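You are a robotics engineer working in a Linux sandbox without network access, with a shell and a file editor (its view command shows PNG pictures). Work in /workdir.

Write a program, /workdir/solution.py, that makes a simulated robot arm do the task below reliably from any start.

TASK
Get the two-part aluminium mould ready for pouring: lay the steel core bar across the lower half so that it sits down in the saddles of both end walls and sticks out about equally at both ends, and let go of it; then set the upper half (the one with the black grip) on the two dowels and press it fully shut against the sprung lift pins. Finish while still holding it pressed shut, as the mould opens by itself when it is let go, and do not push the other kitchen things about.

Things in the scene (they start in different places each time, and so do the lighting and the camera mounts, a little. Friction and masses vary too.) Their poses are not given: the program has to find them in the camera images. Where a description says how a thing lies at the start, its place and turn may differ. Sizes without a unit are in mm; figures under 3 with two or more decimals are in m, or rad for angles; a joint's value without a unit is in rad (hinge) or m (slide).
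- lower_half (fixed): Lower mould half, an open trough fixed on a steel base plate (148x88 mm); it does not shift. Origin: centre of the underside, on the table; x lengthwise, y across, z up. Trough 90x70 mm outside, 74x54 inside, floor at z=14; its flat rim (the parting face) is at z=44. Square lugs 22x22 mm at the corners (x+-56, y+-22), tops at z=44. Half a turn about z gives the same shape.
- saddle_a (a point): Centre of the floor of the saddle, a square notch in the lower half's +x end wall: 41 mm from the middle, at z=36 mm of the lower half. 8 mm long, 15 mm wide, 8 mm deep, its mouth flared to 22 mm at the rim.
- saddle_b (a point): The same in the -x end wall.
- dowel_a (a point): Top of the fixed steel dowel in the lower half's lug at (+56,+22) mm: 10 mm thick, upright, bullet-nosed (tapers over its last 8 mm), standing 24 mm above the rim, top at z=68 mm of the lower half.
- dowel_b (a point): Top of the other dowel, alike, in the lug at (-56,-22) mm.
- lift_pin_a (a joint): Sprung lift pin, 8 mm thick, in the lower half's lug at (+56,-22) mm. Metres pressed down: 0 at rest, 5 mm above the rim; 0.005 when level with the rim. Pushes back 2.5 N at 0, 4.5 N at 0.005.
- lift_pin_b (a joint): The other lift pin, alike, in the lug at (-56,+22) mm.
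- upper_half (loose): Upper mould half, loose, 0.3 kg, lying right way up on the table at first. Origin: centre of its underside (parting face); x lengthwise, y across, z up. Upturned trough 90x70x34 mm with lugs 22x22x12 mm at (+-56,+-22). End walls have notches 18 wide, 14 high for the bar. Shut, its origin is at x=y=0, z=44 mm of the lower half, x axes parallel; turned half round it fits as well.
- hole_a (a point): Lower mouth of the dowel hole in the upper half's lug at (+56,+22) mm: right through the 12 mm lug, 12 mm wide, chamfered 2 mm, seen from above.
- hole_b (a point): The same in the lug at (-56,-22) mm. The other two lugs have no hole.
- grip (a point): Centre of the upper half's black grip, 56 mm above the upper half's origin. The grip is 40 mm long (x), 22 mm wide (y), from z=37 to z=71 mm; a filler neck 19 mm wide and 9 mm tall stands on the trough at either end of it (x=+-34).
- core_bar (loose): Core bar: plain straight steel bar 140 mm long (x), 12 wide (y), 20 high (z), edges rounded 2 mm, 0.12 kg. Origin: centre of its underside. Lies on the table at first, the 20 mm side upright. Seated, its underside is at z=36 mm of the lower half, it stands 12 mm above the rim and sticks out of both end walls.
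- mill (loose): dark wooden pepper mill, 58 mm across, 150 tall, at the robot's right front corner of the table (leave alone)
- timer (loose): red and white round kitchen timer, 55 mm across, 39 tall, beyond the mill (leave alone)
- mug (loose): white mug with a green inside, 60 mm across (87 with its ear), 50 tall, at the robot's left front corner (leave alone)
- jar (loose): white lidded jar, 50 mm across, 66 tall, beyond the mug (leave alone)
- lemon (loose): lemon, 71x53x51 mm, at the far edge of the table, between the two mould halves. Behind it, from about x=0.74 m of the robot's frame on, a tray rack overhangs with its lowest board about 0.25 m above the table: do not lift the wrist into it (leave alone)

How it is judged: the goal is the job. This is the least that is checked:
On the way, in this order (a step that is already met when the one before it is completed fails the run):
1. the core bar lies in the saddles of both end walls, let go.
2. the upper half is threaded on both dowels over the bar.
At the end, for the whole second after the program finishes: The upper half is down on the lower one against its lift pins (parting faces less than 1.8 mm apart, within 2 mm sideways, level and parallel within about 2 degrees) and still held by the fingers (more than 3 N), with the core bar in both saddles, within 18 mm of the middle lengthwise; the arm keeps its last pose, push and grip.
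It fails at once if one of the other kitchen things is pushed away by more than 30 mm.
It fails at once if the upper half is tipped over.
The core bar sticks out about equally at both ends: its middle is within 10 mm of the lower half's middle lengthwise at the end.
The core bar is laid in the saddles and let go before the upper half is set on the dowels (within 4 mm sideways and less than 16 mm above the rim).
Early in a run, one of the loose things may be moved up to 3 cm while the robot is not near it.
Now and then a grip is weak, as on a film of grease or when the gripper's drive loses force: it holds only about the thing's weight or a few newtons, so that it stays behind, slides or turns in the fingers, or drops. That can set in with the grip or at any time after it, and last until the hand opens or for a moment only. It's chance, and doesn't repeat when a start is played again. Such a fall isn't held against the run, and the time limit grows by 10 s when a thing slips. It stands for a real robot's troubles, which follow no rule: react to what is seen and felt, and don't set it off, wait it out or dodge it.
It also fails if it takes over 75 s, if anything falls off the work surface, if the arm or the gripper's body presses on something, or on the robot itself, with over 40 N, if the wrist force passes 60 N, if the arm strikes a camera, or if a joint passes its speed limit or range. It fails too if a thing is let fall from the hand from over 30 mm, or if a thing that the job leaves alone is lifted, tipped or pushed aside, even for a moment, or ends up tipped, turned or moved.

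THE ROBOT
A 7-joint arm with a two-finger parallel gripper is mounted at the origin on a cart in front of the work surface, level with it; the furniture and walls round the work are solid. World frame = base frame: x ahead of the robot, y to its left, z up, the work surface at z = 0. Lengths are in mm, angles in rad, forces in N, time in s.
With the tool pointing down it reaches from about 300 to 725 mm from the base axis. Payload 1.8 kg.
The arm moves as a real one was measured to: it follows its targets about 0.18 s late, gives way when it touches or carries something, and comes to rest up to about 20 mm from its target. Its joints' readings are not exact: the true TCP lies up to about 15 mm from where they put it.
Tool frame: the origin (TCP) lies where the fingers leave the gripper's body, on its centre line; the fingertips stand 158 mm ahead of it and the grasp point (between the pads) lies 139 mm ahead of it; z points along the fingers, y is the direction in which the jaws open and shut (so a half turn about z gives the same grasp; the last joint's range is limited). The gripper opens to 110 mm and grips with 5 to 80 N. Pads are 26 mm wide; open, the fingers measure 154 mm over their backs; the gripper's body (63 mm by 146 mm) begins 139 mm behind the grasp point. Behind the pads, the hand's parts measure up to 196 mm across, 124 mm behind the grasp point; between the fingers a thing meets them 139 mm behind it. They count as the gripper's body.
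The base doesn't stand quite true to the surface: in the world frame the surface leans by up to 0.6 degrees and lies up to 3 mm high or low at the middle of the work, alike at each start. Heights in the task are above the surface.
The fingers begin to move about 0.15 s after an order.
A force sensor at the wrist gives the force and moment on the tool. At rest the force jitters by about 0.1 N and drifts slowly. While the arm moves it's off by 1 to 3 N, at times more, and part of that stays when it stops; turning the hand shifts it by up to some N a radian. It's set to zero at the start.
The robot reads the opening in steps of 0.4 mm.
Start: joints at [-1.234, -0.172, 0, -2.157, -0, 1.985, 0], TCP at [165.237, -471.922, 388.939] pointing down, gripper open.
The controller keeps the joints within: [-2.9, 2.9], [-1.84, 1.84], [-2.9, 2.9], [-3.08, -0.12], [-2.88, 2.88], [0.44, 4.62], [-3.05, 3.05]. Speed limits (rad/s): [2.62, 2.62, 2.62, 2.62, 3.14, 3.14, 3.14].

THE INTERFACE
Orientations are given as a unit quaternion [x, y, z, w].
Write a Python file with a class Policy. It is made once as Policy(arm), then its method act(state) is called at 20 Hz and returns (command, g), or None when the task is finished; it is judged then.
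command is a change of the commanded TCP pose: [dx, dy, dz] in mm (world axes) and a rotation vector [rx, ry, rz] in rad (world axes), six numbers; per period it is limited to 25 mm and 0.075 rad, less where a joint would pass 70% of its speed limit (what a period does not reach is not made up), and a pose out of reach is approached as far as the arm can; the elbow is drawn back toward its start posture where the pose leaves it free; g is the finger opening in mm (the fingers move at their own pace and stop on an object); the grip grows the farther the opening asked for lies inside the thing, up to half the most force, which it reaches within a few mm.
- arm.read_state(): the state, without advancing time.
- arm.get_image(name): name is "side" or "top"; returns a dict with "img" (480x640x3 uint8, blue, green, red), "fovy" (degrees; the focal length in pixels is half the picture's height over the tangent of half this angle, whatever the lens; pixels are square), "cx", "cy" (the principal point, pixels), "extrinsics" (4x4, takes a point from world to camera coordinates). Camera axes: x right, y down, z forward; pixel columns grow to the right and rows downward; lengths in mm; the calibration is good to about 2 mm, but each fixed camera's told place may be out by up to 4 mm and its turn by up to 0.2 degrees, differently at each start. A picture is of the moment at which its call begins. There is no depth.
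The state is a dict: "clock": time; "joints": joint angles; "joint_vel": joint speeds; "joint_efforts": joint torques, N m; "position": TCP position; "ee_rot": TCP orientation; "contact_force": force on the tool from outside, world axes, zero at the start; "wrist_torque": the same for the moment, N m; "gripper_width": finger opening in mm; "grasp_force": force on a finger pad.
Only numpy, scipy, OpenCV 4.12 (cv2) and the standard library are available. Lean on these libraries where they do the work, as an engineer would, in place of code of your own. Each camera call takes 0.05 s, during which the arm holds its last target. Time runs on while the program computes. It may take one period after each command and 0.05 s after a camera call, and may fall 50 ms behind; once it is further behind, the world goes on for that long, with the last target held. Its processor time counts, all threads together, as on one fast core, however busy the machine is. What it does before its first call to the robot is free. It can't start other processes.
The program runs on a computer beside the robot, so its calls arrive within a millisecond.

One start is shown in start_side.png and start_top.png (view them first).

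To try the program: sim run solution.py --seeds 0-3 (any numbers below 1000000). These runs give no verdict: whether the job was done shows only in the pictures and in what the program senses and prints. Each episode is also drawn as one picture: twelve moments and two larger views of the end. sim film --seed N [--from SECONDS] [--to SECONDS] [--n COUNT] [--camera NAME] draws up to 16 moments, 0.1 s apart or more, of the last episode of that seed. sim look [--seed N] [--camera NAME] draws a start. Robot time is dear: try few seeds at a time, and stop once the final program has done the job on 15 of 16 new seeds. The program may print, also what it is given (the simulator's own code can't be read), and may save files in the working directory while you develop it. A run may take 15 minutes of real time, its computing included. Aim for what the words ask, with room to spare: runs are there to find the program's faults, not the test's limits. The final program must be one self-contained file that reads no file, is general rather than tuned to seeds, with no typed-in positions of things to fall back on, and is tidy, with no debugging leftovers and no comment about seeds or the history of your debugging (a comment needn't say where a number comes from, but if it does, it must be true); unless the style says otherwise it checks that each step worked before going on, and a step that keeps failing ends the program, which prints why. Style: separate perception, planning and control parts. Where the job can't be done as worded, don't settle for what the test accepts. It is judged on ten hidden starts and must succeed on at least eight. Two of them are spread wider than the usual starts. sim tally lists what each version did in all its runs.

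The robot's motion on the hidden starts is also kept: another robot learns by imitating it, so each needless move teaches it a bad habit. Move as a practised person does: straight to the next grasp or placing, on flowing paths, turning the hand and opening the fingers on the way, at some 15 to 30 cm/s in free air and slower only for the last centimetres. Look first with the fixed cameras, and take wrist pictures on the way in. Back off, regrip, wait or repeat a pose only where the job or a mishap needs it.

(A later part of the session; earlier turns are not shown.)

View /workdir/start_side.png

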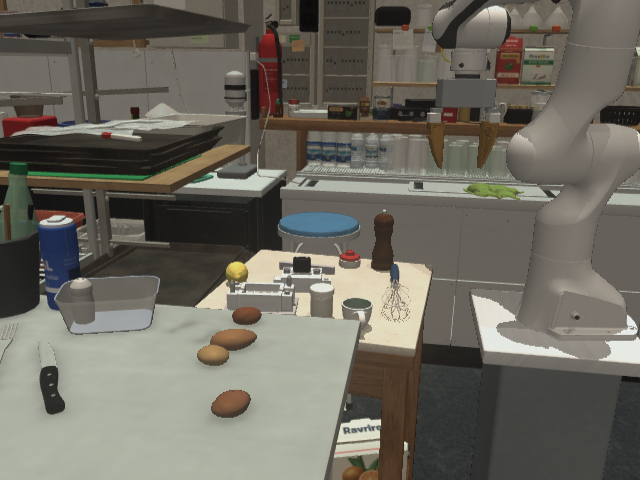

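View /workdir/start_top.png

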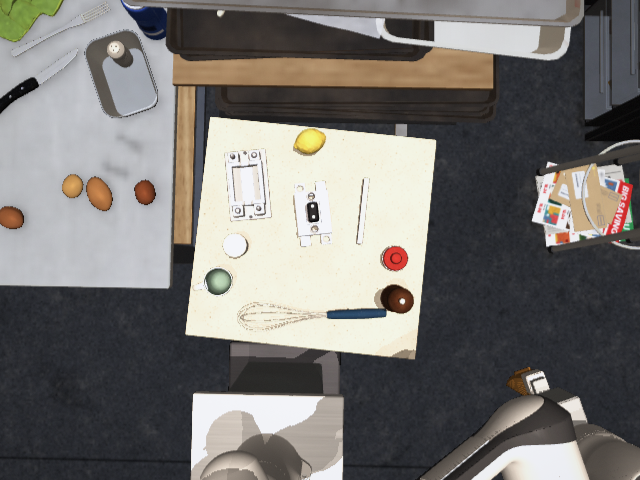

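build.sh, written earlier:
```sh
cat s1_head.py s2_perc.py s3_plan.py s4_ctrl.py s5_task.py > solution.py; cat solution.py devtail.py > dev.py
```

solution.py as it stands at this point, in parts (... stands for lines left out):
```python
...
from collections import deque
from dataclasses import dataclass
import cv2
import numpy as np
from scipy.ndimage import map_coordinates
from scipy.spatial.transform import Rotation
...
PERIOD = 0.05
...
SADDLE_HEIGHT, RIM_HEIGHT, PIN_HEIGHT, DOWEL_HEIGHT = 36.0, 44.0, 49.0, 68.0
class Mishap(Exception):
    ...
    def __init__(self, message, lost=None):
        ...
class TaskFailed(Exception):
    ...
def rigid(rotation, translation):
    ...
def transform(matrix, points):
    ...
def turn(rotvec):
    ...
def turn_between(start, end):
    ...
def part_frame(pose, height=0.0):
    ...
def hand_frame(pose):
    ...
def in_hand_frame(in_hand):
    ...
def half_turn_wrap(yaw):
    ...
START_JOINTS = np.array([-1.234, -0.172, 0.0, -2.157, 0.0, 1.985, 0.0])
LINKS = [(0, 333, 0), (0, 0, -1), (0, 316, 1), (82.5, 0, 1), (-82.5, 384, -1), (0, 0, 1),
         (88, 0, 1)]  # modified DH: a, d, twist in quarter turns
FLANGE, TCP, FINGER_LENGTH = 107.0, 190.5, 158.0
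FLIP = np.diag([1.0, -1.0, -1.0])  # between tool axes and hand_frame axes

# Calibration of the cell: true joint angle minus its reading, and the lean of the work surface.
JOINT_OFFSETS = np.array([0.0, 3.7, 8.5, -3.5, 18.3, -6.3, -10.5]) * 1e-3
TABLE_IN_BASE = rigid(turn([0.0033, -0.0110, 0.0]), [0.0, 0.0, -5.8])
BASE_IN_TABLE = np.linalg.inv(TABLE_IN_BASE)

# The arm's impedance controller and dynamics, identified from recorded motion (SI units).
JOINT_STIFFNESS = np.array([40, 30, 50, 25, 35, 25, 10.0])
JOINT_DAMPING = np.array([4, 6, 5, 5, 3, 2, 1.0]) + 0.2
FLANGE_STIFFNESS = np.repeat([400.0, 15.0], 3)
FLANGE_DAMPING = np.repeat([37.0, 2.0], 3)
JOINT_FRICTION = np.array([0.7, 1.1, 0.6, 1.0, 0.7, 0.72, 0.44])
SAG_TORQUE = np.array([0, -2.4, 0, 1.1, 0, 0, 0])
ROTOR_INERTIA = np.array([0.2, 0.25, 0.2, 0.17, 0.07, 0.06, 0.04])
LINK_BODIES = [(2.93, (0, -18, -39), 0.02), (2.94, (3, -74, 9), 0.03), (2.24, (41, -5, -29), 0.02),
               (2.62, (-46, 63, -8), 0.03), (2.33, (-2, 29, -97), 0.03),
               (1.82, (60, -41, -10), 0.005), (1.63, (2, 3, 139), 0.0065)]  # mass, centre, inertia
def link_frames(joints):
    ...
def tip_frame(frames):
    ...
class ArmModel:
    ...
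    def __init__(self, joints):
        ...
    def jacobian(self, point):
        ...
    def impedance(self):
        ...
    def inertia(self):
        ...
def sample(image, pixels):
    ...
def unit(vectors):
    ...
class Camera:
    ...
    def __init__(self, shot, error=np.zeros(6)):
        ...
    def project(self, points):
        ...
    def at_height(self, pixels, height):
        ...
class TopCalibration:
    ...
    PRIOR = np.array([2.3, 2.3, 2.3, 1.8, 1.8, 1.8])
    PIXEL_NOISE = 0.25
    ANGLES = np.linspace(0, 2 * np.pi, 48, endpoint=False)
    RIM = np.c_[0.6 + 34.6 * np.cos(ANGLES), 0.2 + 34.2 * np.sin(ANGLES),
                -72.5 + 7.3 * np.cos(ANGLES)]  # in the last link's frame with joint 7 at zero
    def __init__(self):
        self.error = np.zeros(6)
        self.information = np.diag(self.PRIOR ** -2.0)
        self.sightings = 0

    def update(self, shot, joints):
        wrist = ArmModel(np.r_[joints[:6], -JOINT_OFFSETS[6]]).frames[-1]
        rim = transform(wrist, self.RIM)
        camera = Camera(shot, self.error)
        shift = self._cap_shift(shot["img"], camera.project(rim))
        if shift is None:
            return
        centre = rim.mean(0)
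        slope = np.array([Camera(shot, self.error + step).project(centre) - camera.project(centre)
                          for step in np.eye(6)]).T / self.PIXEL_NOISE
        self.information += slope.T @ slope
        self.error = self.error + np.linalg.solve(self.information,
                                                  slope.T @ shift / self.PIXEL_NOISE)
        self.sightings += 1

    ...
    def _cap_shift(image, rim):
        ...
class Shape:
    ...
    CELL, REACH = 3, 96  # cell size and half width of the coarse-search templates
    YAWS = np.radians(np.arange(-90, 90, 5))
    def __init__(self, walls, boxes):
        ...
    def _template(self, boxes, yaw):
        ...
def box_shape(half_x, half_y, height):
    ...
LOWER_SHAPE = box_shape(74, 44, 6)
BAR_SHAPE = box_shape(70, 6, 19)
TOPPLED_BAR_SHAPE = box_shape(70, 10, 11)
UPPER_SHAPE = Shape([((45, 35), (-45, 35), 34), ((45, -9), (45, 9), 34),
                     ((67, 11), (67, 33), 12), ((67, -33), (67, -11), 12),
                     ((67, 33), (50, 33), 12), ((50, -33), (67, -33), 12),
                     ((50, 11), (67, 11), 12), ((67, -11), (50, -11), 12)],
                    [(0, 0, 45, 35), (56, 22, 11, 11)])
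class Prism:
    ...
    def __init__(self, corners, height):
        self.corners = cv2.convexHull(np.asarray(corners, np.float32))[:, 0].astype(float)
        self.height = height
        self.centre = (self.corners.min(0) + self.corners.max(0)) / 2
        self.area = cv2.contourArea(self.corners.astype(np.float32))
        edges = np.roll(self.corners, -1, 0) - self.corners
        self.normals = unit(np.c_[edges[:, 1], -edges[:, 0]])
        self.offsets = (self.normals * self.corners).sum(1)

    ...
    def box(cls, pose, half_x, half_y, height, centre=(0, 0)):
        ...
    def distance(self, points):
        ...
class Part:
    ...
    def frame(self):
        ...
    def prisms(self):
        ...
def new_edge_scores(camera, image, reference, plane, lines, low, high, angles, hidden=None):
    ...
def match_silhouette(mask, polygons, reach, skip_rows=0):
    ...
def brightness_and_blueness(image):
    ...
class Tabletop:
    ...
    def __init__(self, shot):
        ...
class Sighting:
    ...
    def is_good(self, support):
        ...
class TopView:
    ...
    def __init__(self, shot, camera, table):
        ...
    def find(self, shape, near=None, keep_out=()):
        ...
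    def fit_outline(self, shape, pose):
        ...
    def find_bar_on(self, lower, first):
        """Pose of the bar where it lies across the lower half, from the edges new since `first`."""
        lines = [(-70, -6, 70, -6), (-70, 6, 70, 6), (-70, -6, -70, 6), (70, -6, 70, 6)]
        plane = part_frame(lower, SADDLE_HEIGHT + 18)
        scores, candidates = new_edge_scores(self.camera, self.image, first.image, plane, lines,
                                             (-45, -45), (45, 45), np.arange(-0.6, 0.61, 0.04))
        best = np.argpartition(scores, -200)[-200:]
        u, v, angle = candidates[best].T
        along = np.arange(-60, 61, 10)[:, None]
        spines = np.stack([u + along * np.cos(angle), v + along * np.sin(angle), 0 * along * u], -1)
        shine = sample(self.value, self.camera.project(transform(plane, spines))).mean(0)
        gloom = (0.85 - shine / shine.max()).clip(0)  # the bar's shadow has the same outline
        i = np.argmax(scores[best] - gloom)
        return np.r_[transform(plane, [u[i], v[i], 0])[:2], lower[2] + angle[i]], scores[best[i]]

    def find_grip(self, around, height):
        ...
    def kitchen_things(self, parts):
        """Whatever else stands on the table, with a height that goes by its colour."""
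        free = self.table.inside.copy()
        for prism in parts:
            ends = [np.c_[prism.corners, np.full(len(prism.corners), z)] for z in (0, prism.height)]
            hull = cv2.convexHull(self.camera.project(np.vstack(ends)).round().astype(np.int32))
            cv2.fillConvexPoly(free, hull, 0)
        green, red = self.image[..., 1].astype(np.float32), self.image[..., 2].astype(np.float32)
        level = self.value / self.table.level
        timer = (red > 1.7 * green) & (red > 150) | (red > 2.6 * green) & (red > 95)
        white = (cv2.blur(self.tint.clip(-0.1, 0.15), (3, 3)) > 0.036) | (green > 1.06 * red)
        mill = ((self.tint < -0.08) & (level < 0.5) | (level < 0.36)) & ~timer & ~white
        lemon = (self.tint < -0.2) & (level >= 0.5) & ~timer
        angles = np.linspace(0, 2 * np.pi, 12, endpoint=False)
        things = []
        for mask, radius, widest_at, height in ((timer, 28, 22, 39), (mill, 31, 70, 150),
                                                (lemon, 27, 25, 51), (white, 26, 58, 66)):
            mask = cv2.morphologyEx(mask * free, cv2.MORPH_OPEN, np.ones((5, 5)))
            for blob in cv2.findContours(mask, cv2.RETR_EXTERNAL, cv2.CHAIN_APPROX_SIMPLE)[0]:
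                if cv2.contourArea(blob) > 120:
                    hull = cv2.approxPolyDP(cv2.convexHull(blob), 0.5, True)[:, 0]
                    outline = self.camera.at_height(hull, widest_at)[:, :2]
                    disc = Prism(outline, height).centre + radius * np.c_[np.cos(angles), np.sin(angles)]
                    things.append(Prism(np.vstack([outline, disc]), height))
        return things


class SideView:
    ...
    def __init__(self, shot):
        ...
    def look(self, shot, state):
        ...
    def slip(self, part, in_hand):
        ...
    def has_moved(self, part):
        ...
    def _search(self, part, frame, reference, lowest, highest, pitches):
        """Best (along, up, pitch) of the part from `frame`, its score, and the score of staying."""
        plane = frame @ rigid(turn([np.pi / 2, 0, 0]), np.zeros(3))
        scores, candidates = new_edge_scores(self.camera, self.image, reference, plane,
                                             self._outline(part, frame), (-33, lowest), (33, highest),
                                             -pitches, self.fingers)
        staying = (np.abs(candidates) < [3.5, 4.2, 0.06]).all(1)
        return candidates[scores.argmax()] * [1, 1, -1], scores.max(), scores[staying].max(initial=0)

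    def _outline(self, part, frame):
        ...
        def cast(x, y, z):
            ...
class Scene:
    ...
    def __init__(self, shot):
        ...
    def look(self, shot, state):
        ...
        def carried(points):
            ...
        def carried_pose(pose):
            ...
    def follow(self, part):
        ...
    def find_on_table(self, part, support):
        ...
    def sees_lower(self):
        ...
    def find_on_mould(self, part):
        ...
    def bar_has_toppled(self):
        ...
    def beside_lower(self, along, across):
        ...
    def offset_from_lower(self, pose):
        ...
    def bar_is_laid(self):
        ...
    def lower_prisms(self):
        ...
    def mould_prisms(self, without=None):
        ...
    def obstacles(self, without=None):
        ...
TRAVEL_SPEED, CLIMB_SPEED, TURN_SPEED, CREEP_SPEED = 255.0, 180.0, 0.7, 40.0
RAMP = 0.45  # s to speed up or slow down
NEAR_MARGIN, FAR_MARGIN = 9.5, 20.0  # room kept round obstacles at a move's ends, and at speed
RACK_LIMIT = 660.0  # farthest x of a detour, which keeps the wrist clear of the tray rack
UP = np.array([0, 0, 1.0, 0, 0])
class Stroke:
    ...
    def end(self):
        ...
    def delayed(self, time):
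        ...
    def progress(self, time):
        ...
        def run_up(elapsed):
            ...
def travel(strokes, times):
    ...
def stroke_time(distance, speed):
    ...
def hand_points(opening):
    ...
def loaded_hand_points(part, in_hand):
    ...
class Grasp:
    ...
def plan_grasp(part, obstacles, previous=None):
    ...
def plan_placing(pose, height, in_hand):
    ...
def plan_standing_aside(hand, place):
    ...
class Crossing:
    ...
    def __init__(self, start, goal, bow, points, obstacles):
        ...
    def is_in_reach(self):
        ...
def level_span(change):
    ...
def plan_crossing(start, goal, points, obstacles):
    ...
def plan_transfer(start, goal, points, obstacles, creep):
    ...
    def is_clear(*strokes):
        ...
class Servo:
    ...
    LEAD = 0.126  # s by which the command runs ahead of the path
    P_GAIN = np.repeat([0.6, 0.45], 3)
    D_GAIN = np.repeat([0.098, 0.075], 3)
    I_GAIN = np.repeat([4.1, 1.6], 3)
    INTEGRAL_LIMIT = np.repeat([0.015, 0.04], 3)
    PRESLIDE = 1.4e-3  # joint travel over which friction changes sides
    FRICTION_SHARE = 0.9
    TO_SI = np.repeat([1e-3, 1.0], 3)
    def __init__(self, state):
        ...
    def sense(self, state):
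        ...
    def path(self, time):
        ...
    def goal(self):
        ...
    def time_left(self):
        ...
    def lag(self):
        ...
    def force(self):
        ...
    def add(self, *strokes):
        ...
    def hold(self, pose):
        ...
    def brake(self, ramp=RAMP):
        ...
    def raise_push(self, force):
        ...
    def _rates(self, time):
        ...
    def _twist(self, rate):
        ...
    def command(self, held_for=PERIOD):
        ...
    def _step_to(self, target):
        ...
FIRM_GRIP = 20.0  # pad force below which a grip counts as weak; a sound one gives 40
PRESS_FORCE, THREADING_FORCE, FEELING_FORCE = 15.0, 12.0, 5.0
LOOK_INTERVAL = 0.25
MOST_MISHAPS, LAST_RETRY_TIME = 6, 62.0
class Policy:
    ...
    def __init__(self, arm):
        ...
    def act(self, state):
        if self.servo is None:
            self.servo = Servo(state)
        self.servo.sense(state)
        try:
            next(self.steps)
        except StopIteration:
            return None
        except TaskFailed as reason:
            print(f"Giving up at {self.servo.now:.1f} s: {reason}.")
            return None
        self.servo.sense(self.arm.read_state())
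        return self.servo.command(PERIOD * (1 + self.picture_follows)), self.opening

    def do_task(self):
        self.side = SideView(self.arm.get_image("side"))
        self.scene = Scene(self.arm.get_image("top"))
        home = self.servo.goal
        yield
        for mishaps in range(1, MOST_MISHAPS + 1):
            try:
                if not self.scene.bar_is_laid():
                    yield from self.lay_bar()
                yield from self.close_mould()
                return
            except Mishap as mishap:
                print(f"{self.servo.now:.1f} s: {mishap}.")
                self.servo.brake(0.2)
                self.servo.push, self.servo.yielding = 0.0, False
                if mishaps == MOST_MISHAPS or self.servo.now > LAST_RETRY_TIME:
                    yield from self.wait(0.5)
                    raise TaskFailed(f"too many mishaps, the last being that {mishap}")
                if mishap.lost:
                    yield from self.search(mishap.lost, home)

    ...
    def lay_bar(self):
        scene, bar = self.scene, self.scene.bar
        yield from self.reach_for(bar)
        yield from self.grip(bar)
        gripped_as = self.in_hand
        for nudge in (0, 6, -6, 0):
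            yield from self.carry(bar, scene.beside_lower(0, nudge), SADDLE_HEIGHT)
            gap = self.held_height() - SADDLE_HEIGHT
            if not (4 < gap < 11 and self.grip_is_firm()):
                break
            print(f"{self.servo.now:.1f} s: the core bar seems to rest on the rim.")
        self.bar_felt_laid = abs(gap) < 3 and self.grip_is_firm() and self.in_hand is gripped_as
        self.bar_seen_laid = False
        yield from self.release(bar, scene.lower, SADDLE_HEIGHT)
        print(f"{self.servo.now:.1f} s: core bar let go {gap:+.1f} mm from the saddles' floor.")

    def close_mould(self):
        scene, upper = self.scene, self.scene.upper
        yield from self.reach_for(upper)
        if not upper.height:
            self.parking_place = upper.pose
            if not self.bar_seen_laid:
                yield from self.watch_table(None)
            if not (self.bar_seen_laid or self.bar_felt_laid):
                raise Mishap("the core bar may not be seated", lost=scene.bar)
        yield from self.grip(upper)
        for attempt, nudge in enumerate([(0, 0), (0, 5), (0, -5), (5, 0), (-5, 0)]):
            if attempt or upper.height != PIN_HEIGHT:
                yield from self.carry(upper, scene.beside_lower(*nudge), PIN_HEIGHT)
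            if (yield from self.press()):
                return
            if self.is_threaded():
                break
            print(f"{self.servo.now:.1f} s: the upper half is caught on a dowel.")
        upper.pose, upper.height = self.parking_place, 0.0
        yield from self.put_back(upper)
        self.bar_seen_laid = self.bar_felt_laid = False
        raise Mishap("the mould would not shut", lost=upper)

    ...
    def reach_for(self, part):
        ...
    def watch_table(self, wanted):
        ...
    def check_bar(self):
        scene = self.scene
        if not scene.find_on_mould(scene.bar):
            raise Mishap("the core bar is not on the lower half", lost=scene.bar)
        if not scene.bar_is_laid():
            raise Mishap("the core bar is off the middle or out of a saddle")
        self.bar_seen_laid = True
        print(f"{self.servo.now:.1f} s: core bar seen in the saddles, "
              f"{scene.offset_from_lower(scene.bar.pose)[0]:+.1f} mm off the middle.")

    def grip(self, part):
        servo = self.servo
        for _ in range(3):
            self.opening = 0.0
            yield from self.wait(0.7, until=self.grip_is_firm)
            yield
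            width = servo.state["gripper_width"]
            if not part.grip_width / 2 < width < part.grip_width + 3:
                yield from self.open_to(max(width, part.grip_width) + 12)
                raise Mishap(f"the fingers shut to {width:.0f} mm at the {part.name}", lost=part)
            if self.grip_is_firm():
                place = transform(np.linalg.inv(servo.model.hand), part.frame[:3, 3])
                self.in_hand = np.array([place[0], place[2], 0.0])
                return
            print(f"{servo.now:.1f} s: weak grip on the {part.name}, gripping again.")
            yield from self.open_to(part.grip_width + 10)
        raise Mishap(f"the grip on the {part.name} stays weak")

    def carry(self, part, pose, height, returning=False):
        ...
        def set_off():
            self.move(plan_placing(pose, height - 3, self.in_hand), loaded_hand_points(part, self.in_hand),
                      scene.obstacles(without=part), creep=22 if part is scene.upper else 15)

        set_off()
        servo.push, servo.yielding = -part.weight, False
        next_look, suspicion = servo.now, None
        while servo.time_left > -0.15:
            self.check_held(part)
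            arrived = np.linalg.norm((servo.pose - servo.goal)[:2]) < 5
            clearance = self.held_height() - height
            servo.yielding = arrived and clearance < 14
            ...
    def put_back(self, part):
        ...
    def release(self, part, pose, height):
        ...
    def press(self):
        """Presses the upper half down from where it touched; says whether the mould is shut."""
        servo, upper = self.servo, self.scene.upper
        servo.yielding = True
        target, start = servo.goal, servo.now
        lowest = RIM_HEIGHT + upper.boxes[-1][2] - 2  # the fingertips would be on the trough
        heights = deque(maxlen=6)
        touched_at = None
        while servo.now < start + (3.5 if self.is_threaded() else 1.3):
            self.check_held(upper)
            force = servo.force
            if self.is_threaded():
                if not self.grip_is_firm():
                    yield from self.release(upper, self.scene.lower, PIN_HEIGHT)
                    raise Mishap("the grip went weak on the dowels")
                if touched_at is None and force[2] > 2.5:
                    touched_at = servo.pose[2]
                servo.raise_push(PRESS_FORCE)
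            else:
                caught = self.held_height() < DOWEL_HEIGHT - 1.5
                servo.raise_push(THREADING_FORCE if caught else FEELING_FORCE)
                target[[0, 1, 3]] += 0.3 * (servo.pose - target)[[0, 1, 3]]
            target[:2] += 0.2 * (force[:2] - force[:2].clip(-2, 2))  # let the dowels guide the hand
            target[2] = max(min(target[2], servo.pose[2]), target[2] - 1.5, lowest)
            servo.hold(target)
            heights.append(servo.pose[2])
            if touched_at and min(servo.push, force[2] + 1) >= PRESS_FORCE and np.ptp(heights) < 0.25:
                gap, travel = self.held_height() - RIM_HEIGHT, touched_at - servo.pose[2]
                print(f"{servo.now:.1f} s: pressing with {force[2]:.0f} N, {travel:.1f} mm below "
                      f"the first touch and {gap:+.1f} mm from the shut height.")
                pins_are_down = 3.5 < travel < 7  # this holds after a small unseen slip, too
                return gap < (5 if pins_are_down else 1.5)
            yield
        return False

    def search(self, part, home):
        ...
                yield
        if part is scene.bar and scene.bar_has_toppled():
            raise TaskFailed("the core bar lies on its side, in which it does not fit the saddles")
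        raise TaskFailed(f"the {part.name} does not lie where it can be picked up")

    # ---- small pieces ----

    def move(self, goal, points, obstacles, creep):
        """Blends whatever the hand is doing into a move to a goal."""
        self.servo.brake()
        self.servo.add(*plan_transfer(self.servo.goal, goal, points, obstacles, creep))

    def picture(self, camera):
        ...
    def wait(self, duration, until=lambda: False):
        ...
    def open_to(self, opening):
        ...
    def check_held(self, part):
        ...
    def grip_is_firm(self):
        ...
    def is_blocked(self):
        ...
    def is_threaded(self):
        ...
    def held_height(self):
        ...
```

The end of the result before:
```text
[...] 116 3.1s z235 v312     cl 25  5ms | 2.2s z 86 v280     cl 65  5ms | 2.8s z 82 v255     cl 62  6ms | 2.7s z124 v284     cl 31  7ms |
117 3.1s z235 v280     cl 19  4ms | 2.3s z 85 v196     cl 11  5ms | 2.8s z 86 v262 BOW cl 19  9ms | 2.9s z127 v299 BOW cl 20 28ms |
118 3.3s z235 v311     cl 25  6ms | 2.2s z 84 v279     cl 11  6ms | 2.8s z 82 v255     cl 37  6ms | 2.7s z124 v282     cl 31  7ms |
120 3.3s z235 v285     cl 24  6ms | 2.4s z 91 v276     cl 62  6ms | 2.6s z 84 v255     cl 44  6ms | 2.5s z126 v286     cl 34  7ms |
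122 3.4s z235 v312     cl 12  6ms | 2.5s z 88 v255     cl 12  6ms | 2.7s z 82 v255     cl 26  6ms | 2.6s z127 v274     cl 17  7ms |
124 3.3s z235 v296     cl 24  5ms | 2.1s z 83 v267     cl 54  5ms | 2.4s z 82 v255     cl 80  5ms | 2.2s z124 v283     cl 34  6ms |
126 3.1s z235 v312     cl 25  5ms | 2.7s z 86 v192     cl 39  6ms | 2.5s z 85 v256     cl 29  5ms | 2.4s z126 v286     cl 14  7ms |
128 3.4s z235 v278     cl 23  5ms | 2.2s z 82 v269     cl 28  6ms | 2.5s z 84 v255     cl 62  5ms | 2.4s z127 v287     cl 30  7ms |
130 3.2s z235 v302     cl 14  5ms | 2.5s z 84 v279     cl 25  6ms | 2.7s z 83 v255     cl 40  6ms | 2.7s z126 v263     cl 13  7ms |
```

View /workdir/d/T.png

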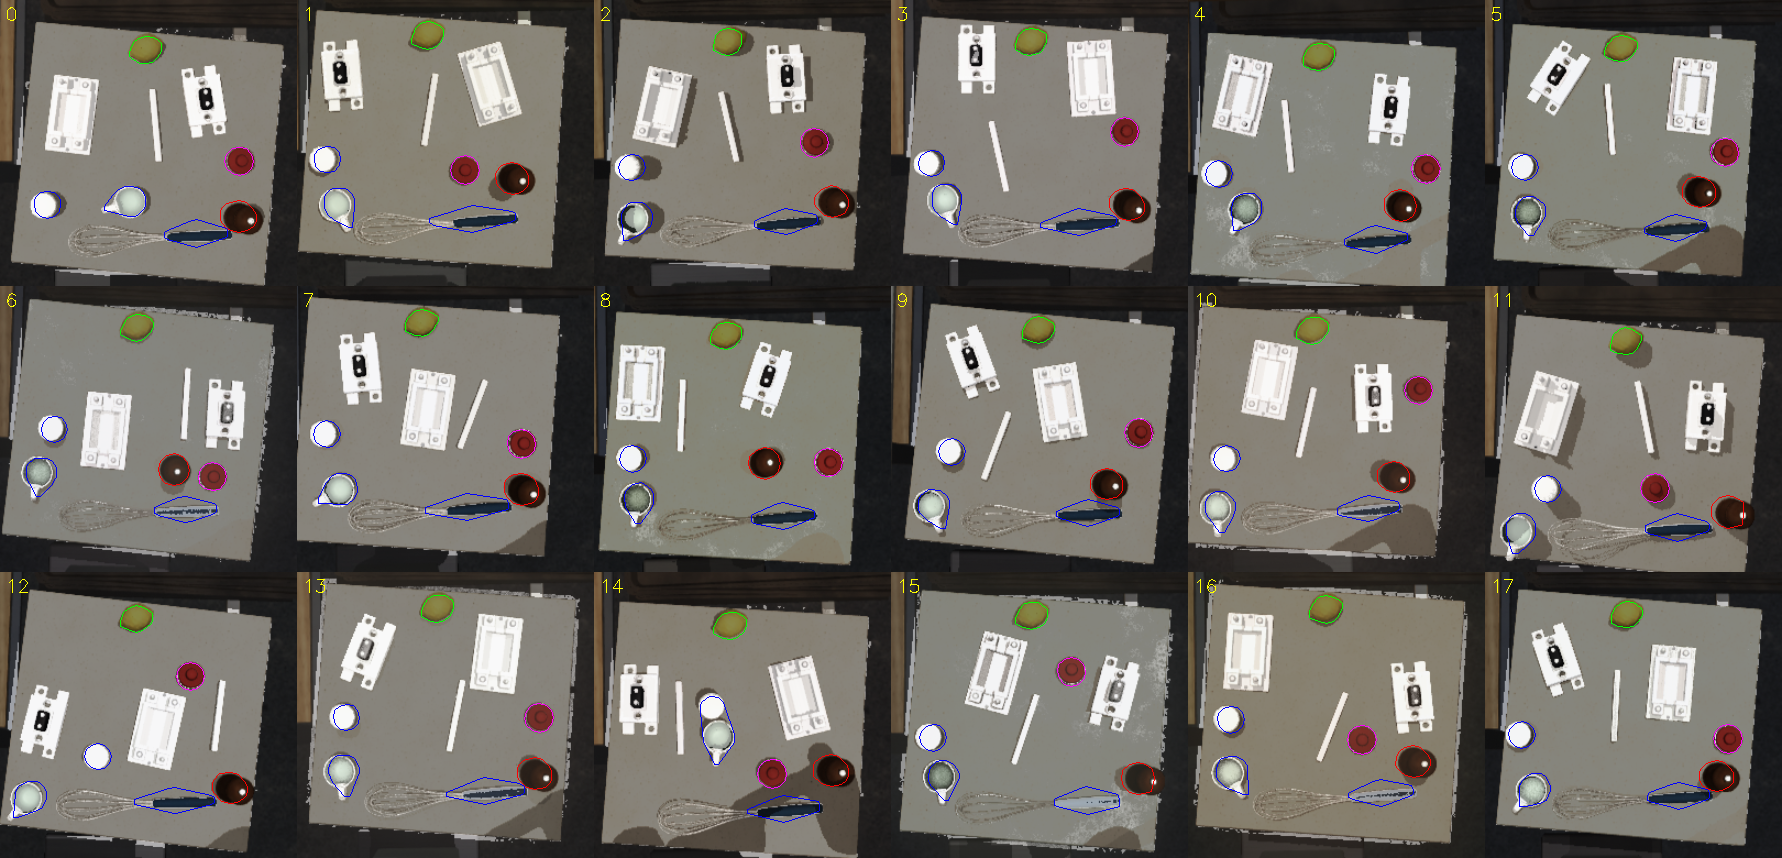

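```bash
cd /workdir && python3 - <<'E'
import re,collections
s=open('solution.py').read()
code=re.sub(r'""".*?"""','',s,flags=re.S);code=re.sub(r'#.*','',code)
c=collections.Counter(re.findall(r'[A-Za-z_]\w*',code))
import ast
t=ast.parse(s);st=set();ld=set()
for n in ast.walk(t):
    if isinstance(n,ast.Attribute):(st if isinstance(n.ctx,ast.Store) else ld).add(n.attr)
    elif isinstance(n,ast.Name):(st if isinstance(n.ctx,ast.Store) else ld).add(n.id)
    elif isinstance(n,(ast.FunctionDef,ast.ClassDef)):st.add(n.name)
    elif isinstance(n,ast.arg):st.add(n.arg)
print(st-ld)
E
for f in s[1-5]_[hpct]*.py; do awk -v f=$f 'length>100{print f":"NR": "$0}' $f; done; cat build.sh
```

```text
{'sightings', 'Policy', 'area', '_', 'act'}
s2_perc.py:228:     scores = cv2.matchTemplate(window.astype(np.float32), (inside - ring) / inside.sum(), cv2.TM_CCORR)
s2_perc.py:254:         cream = cv2.morphologyEx(cv2.medianBlur(cream.astype(np.uint8), 3), cv2.MORPH_OPEN, np.ones((15, 15)))
s2_perc.py:283:                       * (self.value > 0.3 * table.level) * cv2.dilate(table.inside, np.ones((7, 7))))
s2_perc.py:301:         return self.fit_outline(shape, [*(low + shape.CELL * np.array(cell)), shape.YAWS[yaws[index]]])
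s2_perc.py:320:             pose += np.linalg.solve(weighted @ slope + 0.1 * np.eye(3), weighted @ edges) / [1, 1, 50]
s2_perc.py:342:         top = transform(part_frame(around, height), [(x, y, 0) for x in (-20, 20) for y in (-11, 11)])
s2_perc.py:370:                     disc = Prism(outline, height).centre + radius * np.c_[np.cos(angles), np.sin(angles)]
s2_perc.py:402:         """The held part's new (along, up, pitch) in the hand's frame if it has slipped, else None."""
s2_perc.py:421:                                              self._outline(part, frame), (-33, lowest), (33, highest),
s2_perc.py:424:         return candidates[scores.argmax()] * [1, 1, -1], scores.max(), scores[staying].max(initial=0)
s2_perc.py:456:         self.upper = Part("upper half", UPPER_SHAPE, [(67, 33, 0, 12), (45, 35, 12, 34), (20, 11, 37, 71)],
s2_perc.py:532:         return self.bar.height == SADDLE_HEIGHT and abs(self.offset_from_lower(self.bar.pose)[0]) < 7.6
s2_perc.py:540:         return self.lower_prisms() + [prism for part in (self.bar, self.upper) if part is not without
s3_plan.py:58:     x, y = np.meshgrid(np.linspace(-half_x, half_x, 11), np.linspace(-half_y, half_y, 2 + int(half_y / 8)))
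s3_plan.py:83:             choices.append((merit + 0.5 * (previous is not None and offset == previous.offset), grasp))
s3_plan.py:167:         return (start[2] + travel(strokes, delay + crossing.times)[:, 2] >= crossing.floor - 1).all()
s5_task.py:129:         hidden = [part for part in (scene.bar, scene.upper) if not (part.height or scene.follow(part))]
s5_task.py:130:         if scene.bar_is_laid() and not (self.bar_seen_laid or scene.upper.height) and scene.sees_lower():
s5_task.py:172:             self.move(plan_placing(pose, height - 3, self.in_hand), loaded_hand_points(part, self.in_hand),
s5_task.py:188:             elif not self.grip_is_firm() and np.linalg.norm((servo.pose - pick_up)[:2]) < 20 and not arrived:
s5_task.py:196:             elif servo.now >= next_look and self.held_height() > max(35, height + 14 if arrived else 0):
s5_task.py:202:                     print(f"{servo.now:.1f} s: the {part.name} has slipped to {self.in_hand.round(2)}.")
s5_task.py:246:             if touched_at and min(servo.push, force[2] + 1) >= PRESS_FORCE and np.ptp(heights) < 0.25:
cat s1_head.py s2_perc.py s3_plan.py s4_ctrl.py s5_task.py > solution.py; cat solution.py devtail.py > dev.py
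```

```bash
cd /workdir && mv s2_old.py d/ && python3 - <<'E'
def sub(f,pairs):
    s=open(f).read()
    for a,b in pairs:
        assert s.count(a)==1,(f,a,s.count(a)); s=s.replace(a,b)
    open(f,'w').write(s)
sub('s2_perc.py',[
("        self.sightings = 0\n",""),("        self.sightings += 1\n",""),
("        self.area = cv2.contourArea(self.corners.astype(np.float32))\n",""),
("""    scores = cv2.matchTemplate(window.astype(np.float32), (inside - ring) / inside.sum(), cv2.TM_CCORR)
""","""    template = (inside - ring) / inside.sum()
    scores = cv2.matchTemplate(window.astype(np.float32), template, cv2.TM_CCORR)
"""),
("""        cream = cv2.morphologyEx(cv2.medianBlur(cream.astype(np.uint8), 3), cv2.MORPH_OPEN, np.ones((15, 15)))
""","""        cream = cv2.medianBlur(cream.astype(np.uint8), 3)
        cream = cv2.morphologyEx(cream, cv2.MORPH_OPEN, np.ones((15, 15)))
"""),
("""                      * (self.value > 0.3 * table.level) * cv2.dilate(table.inside, np.ones((7, 7))))
""","""                      * (self.value > 0.3 * table.level)
                      * cv2.dilate(table.inside, np.ones((7, 7))))
"""),
("""        return self.fit_outline(shape, [*(low + shape.CELL * np.array(cell)), shape.YAWS[yaws[index]]])
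""","""        place = low + shape.CELL * np.array(cell)
        return self.fit_outline(shape, [*place, shape.YAWS[yaws[index]]])
"""),
("""            pose += np.linalg.solve(weighted @ slope + 0.1 * np.eye(3), weighted @ edges) / [1, 1, 50]
""","""            step = np.linalg.solve(weighted @ slope + 0.1 * np.eye(3), weighted @ edges)
            pose += step / [1, 1, 50]
"""),
("""        top = transform(part_frame(around, height), [(x, y, 0) for x in (-20, 20) for y in (-11, 11)])
        pixels = self.camera.project(top)
""","""        corners = [(x, y, 0) for x in (-20, 20) for y in (-11, 11)]
        pixels = self.camera.project(transform(part_frame(around, height), corners))
"""),
("""                    disc = Prism(outline, height).centre + radius * np.c_[np.cos(angles), np.sin(angles)]
""","""                    disc = Prism(outline, height).centre + radius * circle
"""),
("""        things = []
        for mask, radius""","""        circle, things = np.c_[np.cos(angles), np.sin(angles)], []
        for mask, radius"""),
('''"""The held part's new (along, up, pitch) in the hand's frame if it has slipped, else None."""''','''"""The held part's new (along, up, pitch) in the hand if it has slipped, else None."""'''),
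("""        scores, candidates = new_edge_scores(self.camera, self.image, reference, plane,
                                             self._outline(part, frame), (-33, lowest), (33, highest),
                                             -pitches, self.fingers)
""","""        scores, candidates = new_edge_scores(
            self.camera, self.image, reference, plane, self._outline(part, frame),
            (-33, lowest), (33, highest), -pitches, self.fingers)
"""),
("""        return candidates[scores.argmax()] * [1, 1, -1], scores.max(), scores[staying].max(initial=0)
""","""        best = scores.argmax()
        return candidates[best] * [1, 1, -1], scores[best], scores[staying].max(initial=0)
"""),
("""UPPER_SHAPE, [(67, 33, 0, 12), (45, 35, 12, 34), (20, 11, 37, 71)],
""","""UPPER_SHAPE,
                          [(67, 33, 0, 12), (45, 35, 12, 34), (20, 11, 37, 71)],
"""),
("""        return self.bar.height == SADDLE_HEIGHT and abs(self.offset_from_lower(self.bar.pose)[0]) < 7.6
""","""        along = self.offset_from_lower(self.bar.pose)[0]
        return self.bar.height == SADDLE_HEIGHT and abs(along) < 7.6
"""),
("""        return self.lower_prisms() + [prism for part in (self.bar, self.upper) if part is not without
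                                      for prism in part.prisms()]
""","""        parts = [part for part in (self.bar, self.upper) if part is not without]
        return self.lower_prisms() + [prism for part in parts for prism in part.prisms()]
"""),
])
sub('s3_plan.py',[
("""np.linspace(-half_x, half_x, 11), np.linspace(""","""np.linspace(-half_x, half_x, 11),
                       np.linspace("""),
("""            choices.append((merit + 0.5 * (previous is not None and offset == previous.offset), grasp))
""","""            unchanged = previous is not None and offset == previous.offset
            choices.append((merit + 0.5 * unchanged, grasp))
"""),
("""        return (start[2] + travel(strokes, delay + crossing.times)[:, 2] >= crossing.floor - 1).all()
""","""        heights = start[2] + travel(strokes, delay + crossing.times)[:, 2]
        return (heights >= crossing.floor - 1).all()
"""),
])
sub('s5_task.py',[
("""        hidden = [part for part in (scene.bar, scene.upper) if not (part.height or scene.follow(part))]
        if scene.bar_is_laid() and not (self.bar_seen_laid or scene.upper.height) and scene.sees_lower():
""","""        on_table = [part for part in (scene.bar, scene.upper) if not part.height]
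        hidden = [part for part in on_table if not scene.follow(part)]
        if on_table == [scene.upper] and not self.bar_seen_laid and scene.sees_lower():
"""),
("""            self.move(plan_placing(pose, height - 3, self.in_hand), loaded_hand_points(part, self.in_hand),
                      scene.obstacles(without=part), creep=22 if part is scene.upper else 15)
""","""            self.move(plan_placing(pose, height - 3, self.in_hand),
                      loaded_hand_points(part, self.in_hand), scene.obstacles(without=part),
                      creep=22 if part is scene.upper else 15)
"""),
("""            clearance = self.held_height() - height
""","""            just_lifted = np.linalg.norm((servo.pose - pick_up)[:2]) < 20 and not arrived
            clearance = self.held_height() - height
            in_view = self.held_height() > 35 and (clearance > 14 or not arrived)
"""),
("elif not self.grip_is_firm() and np.linalg.norm((servo.pose - pick_up)[:2]) < 20 and not arrived:","elif just_lifted and not self.grip_is_firm():"),
("elif servo.now >= next_look and self.held_height() > max(35, height + 14 if arrived else 0):","elif in_view and servo.now >= next_look:"),
("""                    print(f"{servo.now:.1f} s: the {part.name} has slipped to {self.in_hand.round(2)}.")
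""","""                    self.report(f"the {part.name} has slipped in the fingers")
"""),
("""            if touched_at and min(servo.push, force[2] + 1) >= PRESS_FORCE and np.ptp(heights) < 0.25:
""","""            pressing = min(servo.push, force[2] + 1) >= PRESS_FORCE
            if touched_at and pressing and np.ptp(heights) < 0.25:
"""),
("""                print(f"{servo.now:.1f} s: pressing with {force[2]:.0f} N, {travel:.1f} mm below "
                      f"the first touch and {gap:+.1f} mm from the shut height.")
""","""                self.report(f"pressing with {force[2]:.0f} N, {travel:.1f} mm below the first "
                            f"touch and {gap:+.1f} mm from the shut height")
"""),
("""        print(f"{self.servo.now:.1f} s: core bar seen in the saddles, "
              f"{scene.offset_from_lower(scene.bar.pose)[0]:+.1f} mm off the middle.")
""","""        along = scene.offset_from_lower(scene.bar.pose)[0]
        self.report(f"core bar seen in the saddles, {along:+.1f} mm off the middle")
"""),
("""print(f"{self.servo.now:.1f} s: {mishap}.")""","self.report(mishap)"),
("""print(f"Giving up at {self.servo.now:.1f} s: {reason}.")""","""self.report(f"giving up: {reason}")"""),
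("""print(f"{self.servo.now:.1f} s: the core bar seems to rest on the rim.")""","""self.report("the core bar seems to rest on the rim")"""),
("""print(f"{self.servo.now:.1f} s: core bar let go {gap:+.1f} mm from the saddles' floor.")""","""self.report(f"core bar let go {gap:+.1f} mm from the saddles' floor")"""),
("""print(f"{self.servo.now:.1f} s: the upper half is caught on a dowel.")""","""self.report("the upper half is caught on a dowel")"""),
("""print(f"{servo.now:.1f} s: weak grip on the {part.name}, gripping again.")""","""self.report(f"weak grip on the {part.name}, gripping again")"""),
("""    def move(self, goal""","""    def report(self, message):
        print(f"{self.servo.now:.1f} s: {message}.")

    def move(self, goal"""),
])
E
sh build.sh; cat s5_task.py; awk 'length>100' solution.py
```

```text
# ======================================================================================
# The task
# ======================================================================================

FIRM_GRIP = 20.0  # pad force below which a grip counts as weak; a sound one gives 40
PRESS_FORCE, THREADING_FORCE, FEELING_FORCE = 15.0, 12.0, 5.0
LOOK_INTERVAL = 0.25
MOST_MISHAPS, LAST_RETRY_TIME = 6, 62.0


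class Policy:
    """Runs the task's steps, which are generators that yield once per control period."""

    def __init__(self, arm):
        self.arm = arm
        self.servo = self.scene = self.side = self.parking_place = None
        self.opening = 110.0
        self.picture_follows = False
        self.in_hand = np.zeros(3)
        self.bar_seen_laid = self.bar_felt_laid = False
        self.steps = self.do_task()

    def act(self, state):
        if self.servo is None:
            self.servo = Servo(state)
        self.servo.sense(state)
        try:
            next(self.steps)
        except StopIteration:
            return None
        except TaskFailed as reason:
            self.report(f"giving up: {reason}")
            return None
        self.servo.sense(self.arm.read_state())
        return self.servo.command(PERIOD * (1 + self.picture_follows)), self.opening

    def do_task(self):
        self.side = SideView(self.arm.get_image("side"))
        self.scene = Scene(self.arm.get_image("top"))
        home = self.servo.goal
        yield
        for mishaps in range(1, MOST_MISHAPS + 1):
            try:
                if not self.scene.bar_is_laid():
                    yield from self.lay_bar()
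                yield from self.close_mould()
                return
            except Mishap as mishap:
                self.report(mishap)
                self.servo.brake(0.2)
                self.servo.push, self.servo.yielding = 0.0, False
                if mishaps == MOST_MISHAPS or self.servo.now > LAST_RETRY_TIME:
                    yield from self.wait(0.5)
                    raise TaskFailed(f"too many mishaps, the last being that {mishap}")
                if mishap.lost:
                    yield from self.search(mishap.lost, home)

    # ---- the two halves of the job ----

    def lay_bar(self):
        scene, bar = self.scene, self.scene.bar
        yield from self.reach_for(bar)
        yield from self.grip(bar)
        gripped_as = self.in_hand
        for nudge in (0, 6, -6, 0):
            yield from self.carry(bar, scene.beside_lower(0, nudge), SADDLE_HEIGHT)
            gap = self.held_height() - SADDLE_HEIGHT
            if not (4 < gap < 11 and self.grip_is_firm()):
                break
            self.report("the core bar seems to rest on the rim")
        self.bar_felt_laid = abs(gap) < 3 and self.grip_is_firm() and self.in_hand is gripped_as
        self.bar_seen_laid = False
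        yield from self.release(bar, scene.lower, SADDLE_HEIGHT)
        self.report(f"core bar let go {gap:+.1f} mm from the saddles' floor")

    def close_mould(self):
        scene, upper = self.scene, self.scene.upper
        yield from self.reach_for(upper)
        if not upper.height:
            self.parking_place = upper.pose
            if not self.bar_seen_laid:
                yield from self.watch_table(None)
            if not (self.bar_seen_laid or self.bar_felt_laid):
                raise Mishap("the core bar may not be seated", lost=scene.bar)
        yield from self.grip(upper)
        for attempt, nudge in enumerate([(0, 0), (0, 5), (0, -5), (5, 0), (-5, 0)]):
            if attempt or upper.height != PIN_HEIGHT:
                yield from self.carry(upper, scene.beside_lower(*nudge), PIN_HEIGHT)
            if (yield from self.press()):
                return
            if self.is_threaded():
                break
            self.report("the upper half is caught on a dowel")
        upper.pose, upper.height = self.parking_place, 0.0
        yield from self.put_back(upper)
        self.bar_seen_laid = self.bar_felt_laid = False
        raise Mishap("the mould would not shut", lost=upper)

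    # ---- steps ----

    def reach_for(self, part):
        """Brings the open fingers down around a part, watching on the way whether it stays put."""
        servo, scene = self.servo, self.scene
        grasp = plan_grasp(part, scene.obstacles(without=part))
        self.move(grasp.hand, hand_points(grasp.opening), scene.obstacles(), creep=16)
        next_look = servo.now + LOOK_INTERVAL
        while servo.time_left > 0.25:
            distance = np.linalg.norm((servo.pose - grasp.hand)[:2])
            if servo.pose[2] > DOWEL_HEIGHT or distance < 5:
                self.opening = grasp.opening
            if self.is_blocked():
                servo.hold(np.r_[servo.pose[:4], 0])
                raise Mishap(f"the fingers met something on the way to the {part.name}", lost=part)
            if servo.now >= next_look and servo.time_left > 0.9:
                yield from self.watch_table(part)
                grasp = plan_grasp(part, scene.obstacles(without=part), grasp)
                change = grasp.hand - servo.goal
                if np.abs(change * [1, 1, 1, 60, 60]).max() > 8:
                    self.move(grasp.hand, hand_points(grasp.opening), scene.obstacles(), creep=16)
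                else:
                    servo.add(Stroke(change, 0.0, 0.5))
                next_look = servo.now + LOOK_INTERVAL
            yield

    def watch_table(self, wanted):
        """One look at the parts on the table, and at the laid bar once it comes into view."""
        scene = self.scene
        scene.look(*(yield from self.picture("top")))
        on_table = [part for part in (scene.bar, scene.upper) if not part.height]
        hidden = [part for part in on_table if not scene.follow(part)]
        if on_table == [scene.upper] and not self.bar_seen_laid and scene.sees_lower():
            self.check_bar()
        if wanted in hidden:
            yield
            self.side.look(*(yield from self.picture("side")))
            if self.side.has_moved(wanted):
                raise Mishap(f"the {wanted.name} has moved while hidden from above", lost=wanted)

    def check_bar(self):
        scene = self.scene
        if not scene.find_on_mould(scene.bar):
            raise Mishap("the core bar is not on the lower half", lost=scene.bar)
        if not scene.bar_is_laid():
            raise Mishap("the core bar is off the middle or out of a saddle")
        self.bar_seen_laid = True
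        along = scene.offset_from_lower(scene.bar.pose)[0]
        self.report(f"core bar seen in the saddles, {along:+.1f} mm off the middle")

    def grip(self, part):
        servo = self.servo
        for _ in range(3):
            self.opening = 0.0
            yield from self.wait(0.7, until=self.grip_is_firm)
            yield
            width = servo.state["gripper_width"]
            if not part.grip_width / 2 < width < part.grip_width + 3:
                yield from self.open_to(max(width, part.grip_width) + 12)
                raise Mishap(f"the fingers shut to {width:.0f} mm at the {part.name}", lost=part)
            if self.grip_is_firm():
                place = transform(np.linalg.inv(servo.model.hand), part.frame[:3, 3])
                self.in_hand = np.array([place[0], place[2], 0.0])
                return
            self.report(f"weak grip on the {part.name}, gripping again")
            yield from self.open_to(part.grip_width + 10)
        raise Mishap(f"the grip on the {part.name} stays weak")

    def carry(self, part, pose, height, returning=False):
        """Takes the held part to a place and lowers it until it touches, allowing for slips."""
        servo, scene = self.servo, self.scene
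        pick_up = servo.pose.copy()

        def set_off():
            self.move(plan_placing(pose, height - 3, self.in_hand),
                      loaded_hand_points(part, self.in_hand), scene.obstacles(without=part),
                      creep=22 if part is scene.upper else 15)

        set_off()
        servo.push, servo.yielding = -part.weight, False
        next_look, suspicion = servo.now, None
        while servo.time_left > -0.15:
            self.check_held(part)
            arrived = np.linalg.norm((servo.pose - servo.goal)[:2]) < 5
            just_lifted = np.linalg.norm((servo.pose - pick_up)[:2]) < 20 and not arrived
            clearance = self.held_height() - height
            in_view = self.held_height() > 35 and (clearance > 14 or not arrived)
            servo.yielding = arrived and clearance < 14
            if arrived and clearance < 25 and servo.lag[2] > 1 and servo.force[2] > 2.5:
                break
            if returning:
                if self.is_blocked():
                    break
            elif just_lifted and not self.grip_is_firm():
                yield from self.put_back(part)
                raise Mishap(f"the grip on the {part.name} went weak")
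            elif self.is_blocked():
                if arrived:
                    break
                yield from self.put_back(part)
                raise Mishap(f"the {part.name} met something on its way", lost=part)
            elif in_view and servo.now >= next_look:
                self.side.look(*(yield from self.picture("side")))
                slip = self.side.slip(part, self.in_hand)
                if slip is not None and suspicion is not None \
                        and np.abs((slip - suspicion) * [1, 1, 50]).max() < 5:
                    self.in_hand, slip = slip, None
                    self.report(f"the {part.name} has slipped in the fingers")
                    set_off()
                suspicion = slip
                next_look = servo.now + (LOOK_INTERVAL if slip is None else 0)
            yield
        servo.hold(np.r_[servo.pose[:4], servo.goal[4]])

    def put_back(self, part):
        self.servo.brake(0.2)
        yield from self.carry(part, part.pose, part.height, returning=True)
        yield from self.release(part, part.pose, part.height)

    def release(self, part, pose, height):
        self.servo.push = 0.0
        yield from self.open_to(part.grip_width + 16)
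        self.servo.yielding = False
        part.pose, part.height = pose.copy(), height

    def press(self):
        """Presses the upper half down from where it touched; says whether the mould is shut."""
        servo, upper = self.servo, self.scene.upper
        servo.yielding = True
        target, start = servo.goal, servo.now
        lowest = RIM_HEIGHT + upper.boxes[-1][2] - 2  # the fingertips would be on the trough
        heights = deque(maxlen=6)
        touched_at = None
        while servo.now < start + (3.5 if self.is_threaded() else 1.3):
            self.check_held(upper)
            force = servo.force
            if self.is_threaded():
                if not self.grip_is_firm():
                    yield from self.release(upper, self.scene.lower, PIN_HEIGHT)
                    raise Mishap("the grip went weak on the dowels")
                if touched_at is None and force[2] > 2.5:
                    touched_at = servo.pose[2]
                servo.raise_push(PRESS_FORCE)
            else:
                caught = self.held_height() < DOWEL_HEIGHT - 1.5
                servo.raise_push(THREADING_FORCE if caught else FEELING_FORCE)
                target[[0, 1, 3]] += 0.3 * (servo.pose - target)[[0, 1, 3]]
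            target[:2] += 0.2 * (force[:2] - force[:2].clip(-2, 2))  # let the dowels guide the hand
            target[2] = max(min(target[2], servo.pose[2]), target[2] - 1.5, lowest)
            servo.hold(target)
            heights.append(servo.pose[2])
            pressing = min(servo.push, force[2] + 1) >= PRESS_FORCE
            if touched_at and pressing and np.ptp(heights) < 0.25:
                gap, travel = self.held_height() - RIM_HEIGHT, touched_at - servo.pose[2]
                self.report(f"pressing with {force[2]:.0f} N, {travel:.1f} mm below the first "
                            f"touch and {gap:+.1f} mm from the shut height")
                pins_are_down = 3.5 < travel < 7  # this holds after a small unseen slip, too
                return gap < (5 if pins_are_down else 1.5)
            yield
        return False

    def search(self, part, home):
        """Moves the arm out of the top camera's way until a lost part is seen lying still."""
        servo, scene = self.servo, self.scene
        somewhere_there = Prism.box(part.pose, 90, 50, part.height + part.boxes[-1][3])
        obstacles = scene.obstacles(without=part) + [somewhere_there]
        self.opening = max(self.opening, part.grip_width + 16)
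        last_seen = None
        for goal in (plan_standing_aside(servo.pose, part.pose), home):
            self.move(goal, hand_points(self.opening), obstacles, creep=0)
            while servo.time_left > -0.8 * (goal is home or last_seen is not None):
                yield from self.wait(0.15)
                scene.look(*(yield from self.picture("top")))
                clear = goal is home and servo.time_left < 0
                found = (scene.find_on_table(part, 0.6 if clear else 0.8)
                         or ((clear or scene.sees_lower()) and scene.find_on_mould(part)))
                if found and last_seen is not None and np.abs(part.pose - last_seen).max() < 3:
                    self.bar_seen_laid = scene.bar_is_laid() if part is scene.bar else False
                    return
                last_seen = part.pose if found else None
                yield
        if part is scene.bar and scene.bar_has_toppled():
            raise TaskFailed("the core bar lies on its side, in which it does not fit the saddles")
        raise TaskFailed(f"the {part.name} does not lie where it can be picked up")

    # ---- small pieces ----

    def report(self, message):
        print(f"{self.servo.now:.1f} s: {message}.")

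    def move(self, goal, points, obstacles, creep):
        """Blends whatever the hand is doing into a move to a goal."""
        self.servo.brake()
        self.servo.add(*plan_transfer(self.servo.goal, goal, points, obstacles, creep))

    def picture(self, camera):
        """Takes a picture after a command that allows for the pause it causes."""
        self.picture_follows = True
        yield
        self.picture_follows = False
        state = self.arm.read_state()
        return self.arm.get_image(camera), state

    def wait(self, duration, until=lambda: False):
        end = self.servo.now + duration
        while self.servo.now < end - PERIOD / 2 and not until():
            yield

    def open_to(self, opening):
        self.opening = opening
        yield from self.wait(0.8, until=lambda: self.servo.state["gripper_width"] > opening - 8)

    def check_held(self, part):
        if self.servo.state["gripper_width"] < 0.4 * part.grip_width:
            part.pose, part.height = self.servo.pose[[0, 1, 3]], np.clip(self.held_height(), 1, 60)
            raise Mishap(f"the {part.name} slipped out of the fingers", lost=part)

    def grip_is_firm(self):
        return self.servo.state["grasp_force"] > FIRM_GRIP

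    def is_blocked(self):
        lag, force = self.servo.lag, self.servo.force
        return (lag[2] > 3 and force[2] > 5) or np.linalg.norm(force) > 14

    def is_threaded(self):
        return self.held_height() < PIN_HEIGHT + 7

    def held_height(self):
        """Height of the held part's underside."""
        return transform(self.servo.model.hand, in_hand_frame(self.in_hand)[:3, 3])[2]
```

```bash
cd /workdir && python3 - <<'E'
s=open('s5_task.py').read()
a="""        if on_table == [scene.upper] and not self.bar_seen_laid and scene.sees_lower():
"""
assert a in s
s=s.replace(a,"""        unchecked = scene.bar_is_laid() and not self.bar_seen_laid
        if unchecked and scene.upper in on_table and scene.sees_lower():
""")
open('s5_task.py','w').write(s)
s=open('s1_head.py').read()
s=s.replace("# The arm's impedance controller and dynamics, identified from recorded motion (SI units).","# Model of the arm's impedance controller and dynamics (SI units).")
open('s1_head.py','w').write(s)
E
sh build.sh; sim run solution.py --seeds 200-203
```

```text
seed 200: ran (13.05 s, 0.05 s of it while the program computed)
  peaks (forces smoothed over 0.04 s; joint_speed as a share of its limit): {'wrist_N': 19.7, 'joint_speed': 0.29}
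  printed:
    6.0 s: core bar let go -0.1 mm from the saddles' floor.
    7.5 s: core bar seen in the saddles, +3.0 mm off the middle.
    11.8 s: pressing with 21 N, 5.1 mm below the first touch and -0.7 mm from the shut height.
seed 201: ran (13.2 s, 0.05 s of it while the program computed)
  peaks (forces smoothed over 0.04 s; joint_speed as a share of its limit): {'wrist_N': 17.6, 'joint_speed': 0.26}
  printed:
    6.0 s: core bar let go -0.6 mm from the saddles' floor.
    7.7 s: core bar seen in the saddles, +1.5 mm off the middle.
    11.9 s: pressing with 19 N, 5.2 mm below the first touch and -0.8 mm from the shut height.
seed 202: ran (12.76 s, 0.06 s of it while the program computed)
  peaks (forces smoothed over 0.04 s; joint_speed as a share of its limit): {'wrist_N': 17.92, 'joint_speed': 0.26}
  printed:
    6.0 s: core bar let go -0.6 mm from the saddles' floor.
    11.5 s: pressing with 20 N, 4.9 mm below the first touch and -0.6 mm from the shut height.
seed 203: ran (13.25 s, 0.05 s of it while the program computed)
  peaks (forces smoothed over 0.04 s; joint_speed as a share of its limit): {'wrist_N': 18.03, 'joint_speed': 0.27}
  printed:
    6.4 s: core bar let go +0.2 mm from the saddles' floor.
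    8.6 s: core bar seen in the saddles, +0.0 mm off the middle.
    11.9 s: pressing with 20 N, 5.2 mm below the first touch and -0.6 mm from the shut height.
seed 200 drawn, picture: /workdir/pics/film_96_200.png
seed 201 drawn, picture: /workdir/pics/film_96_201.png
seed 202 drawn, picture: /workdir/pics/film_96_202.png
seed 203 drawn, picture: /workdir/pics/film_96_203.png
4 run
```

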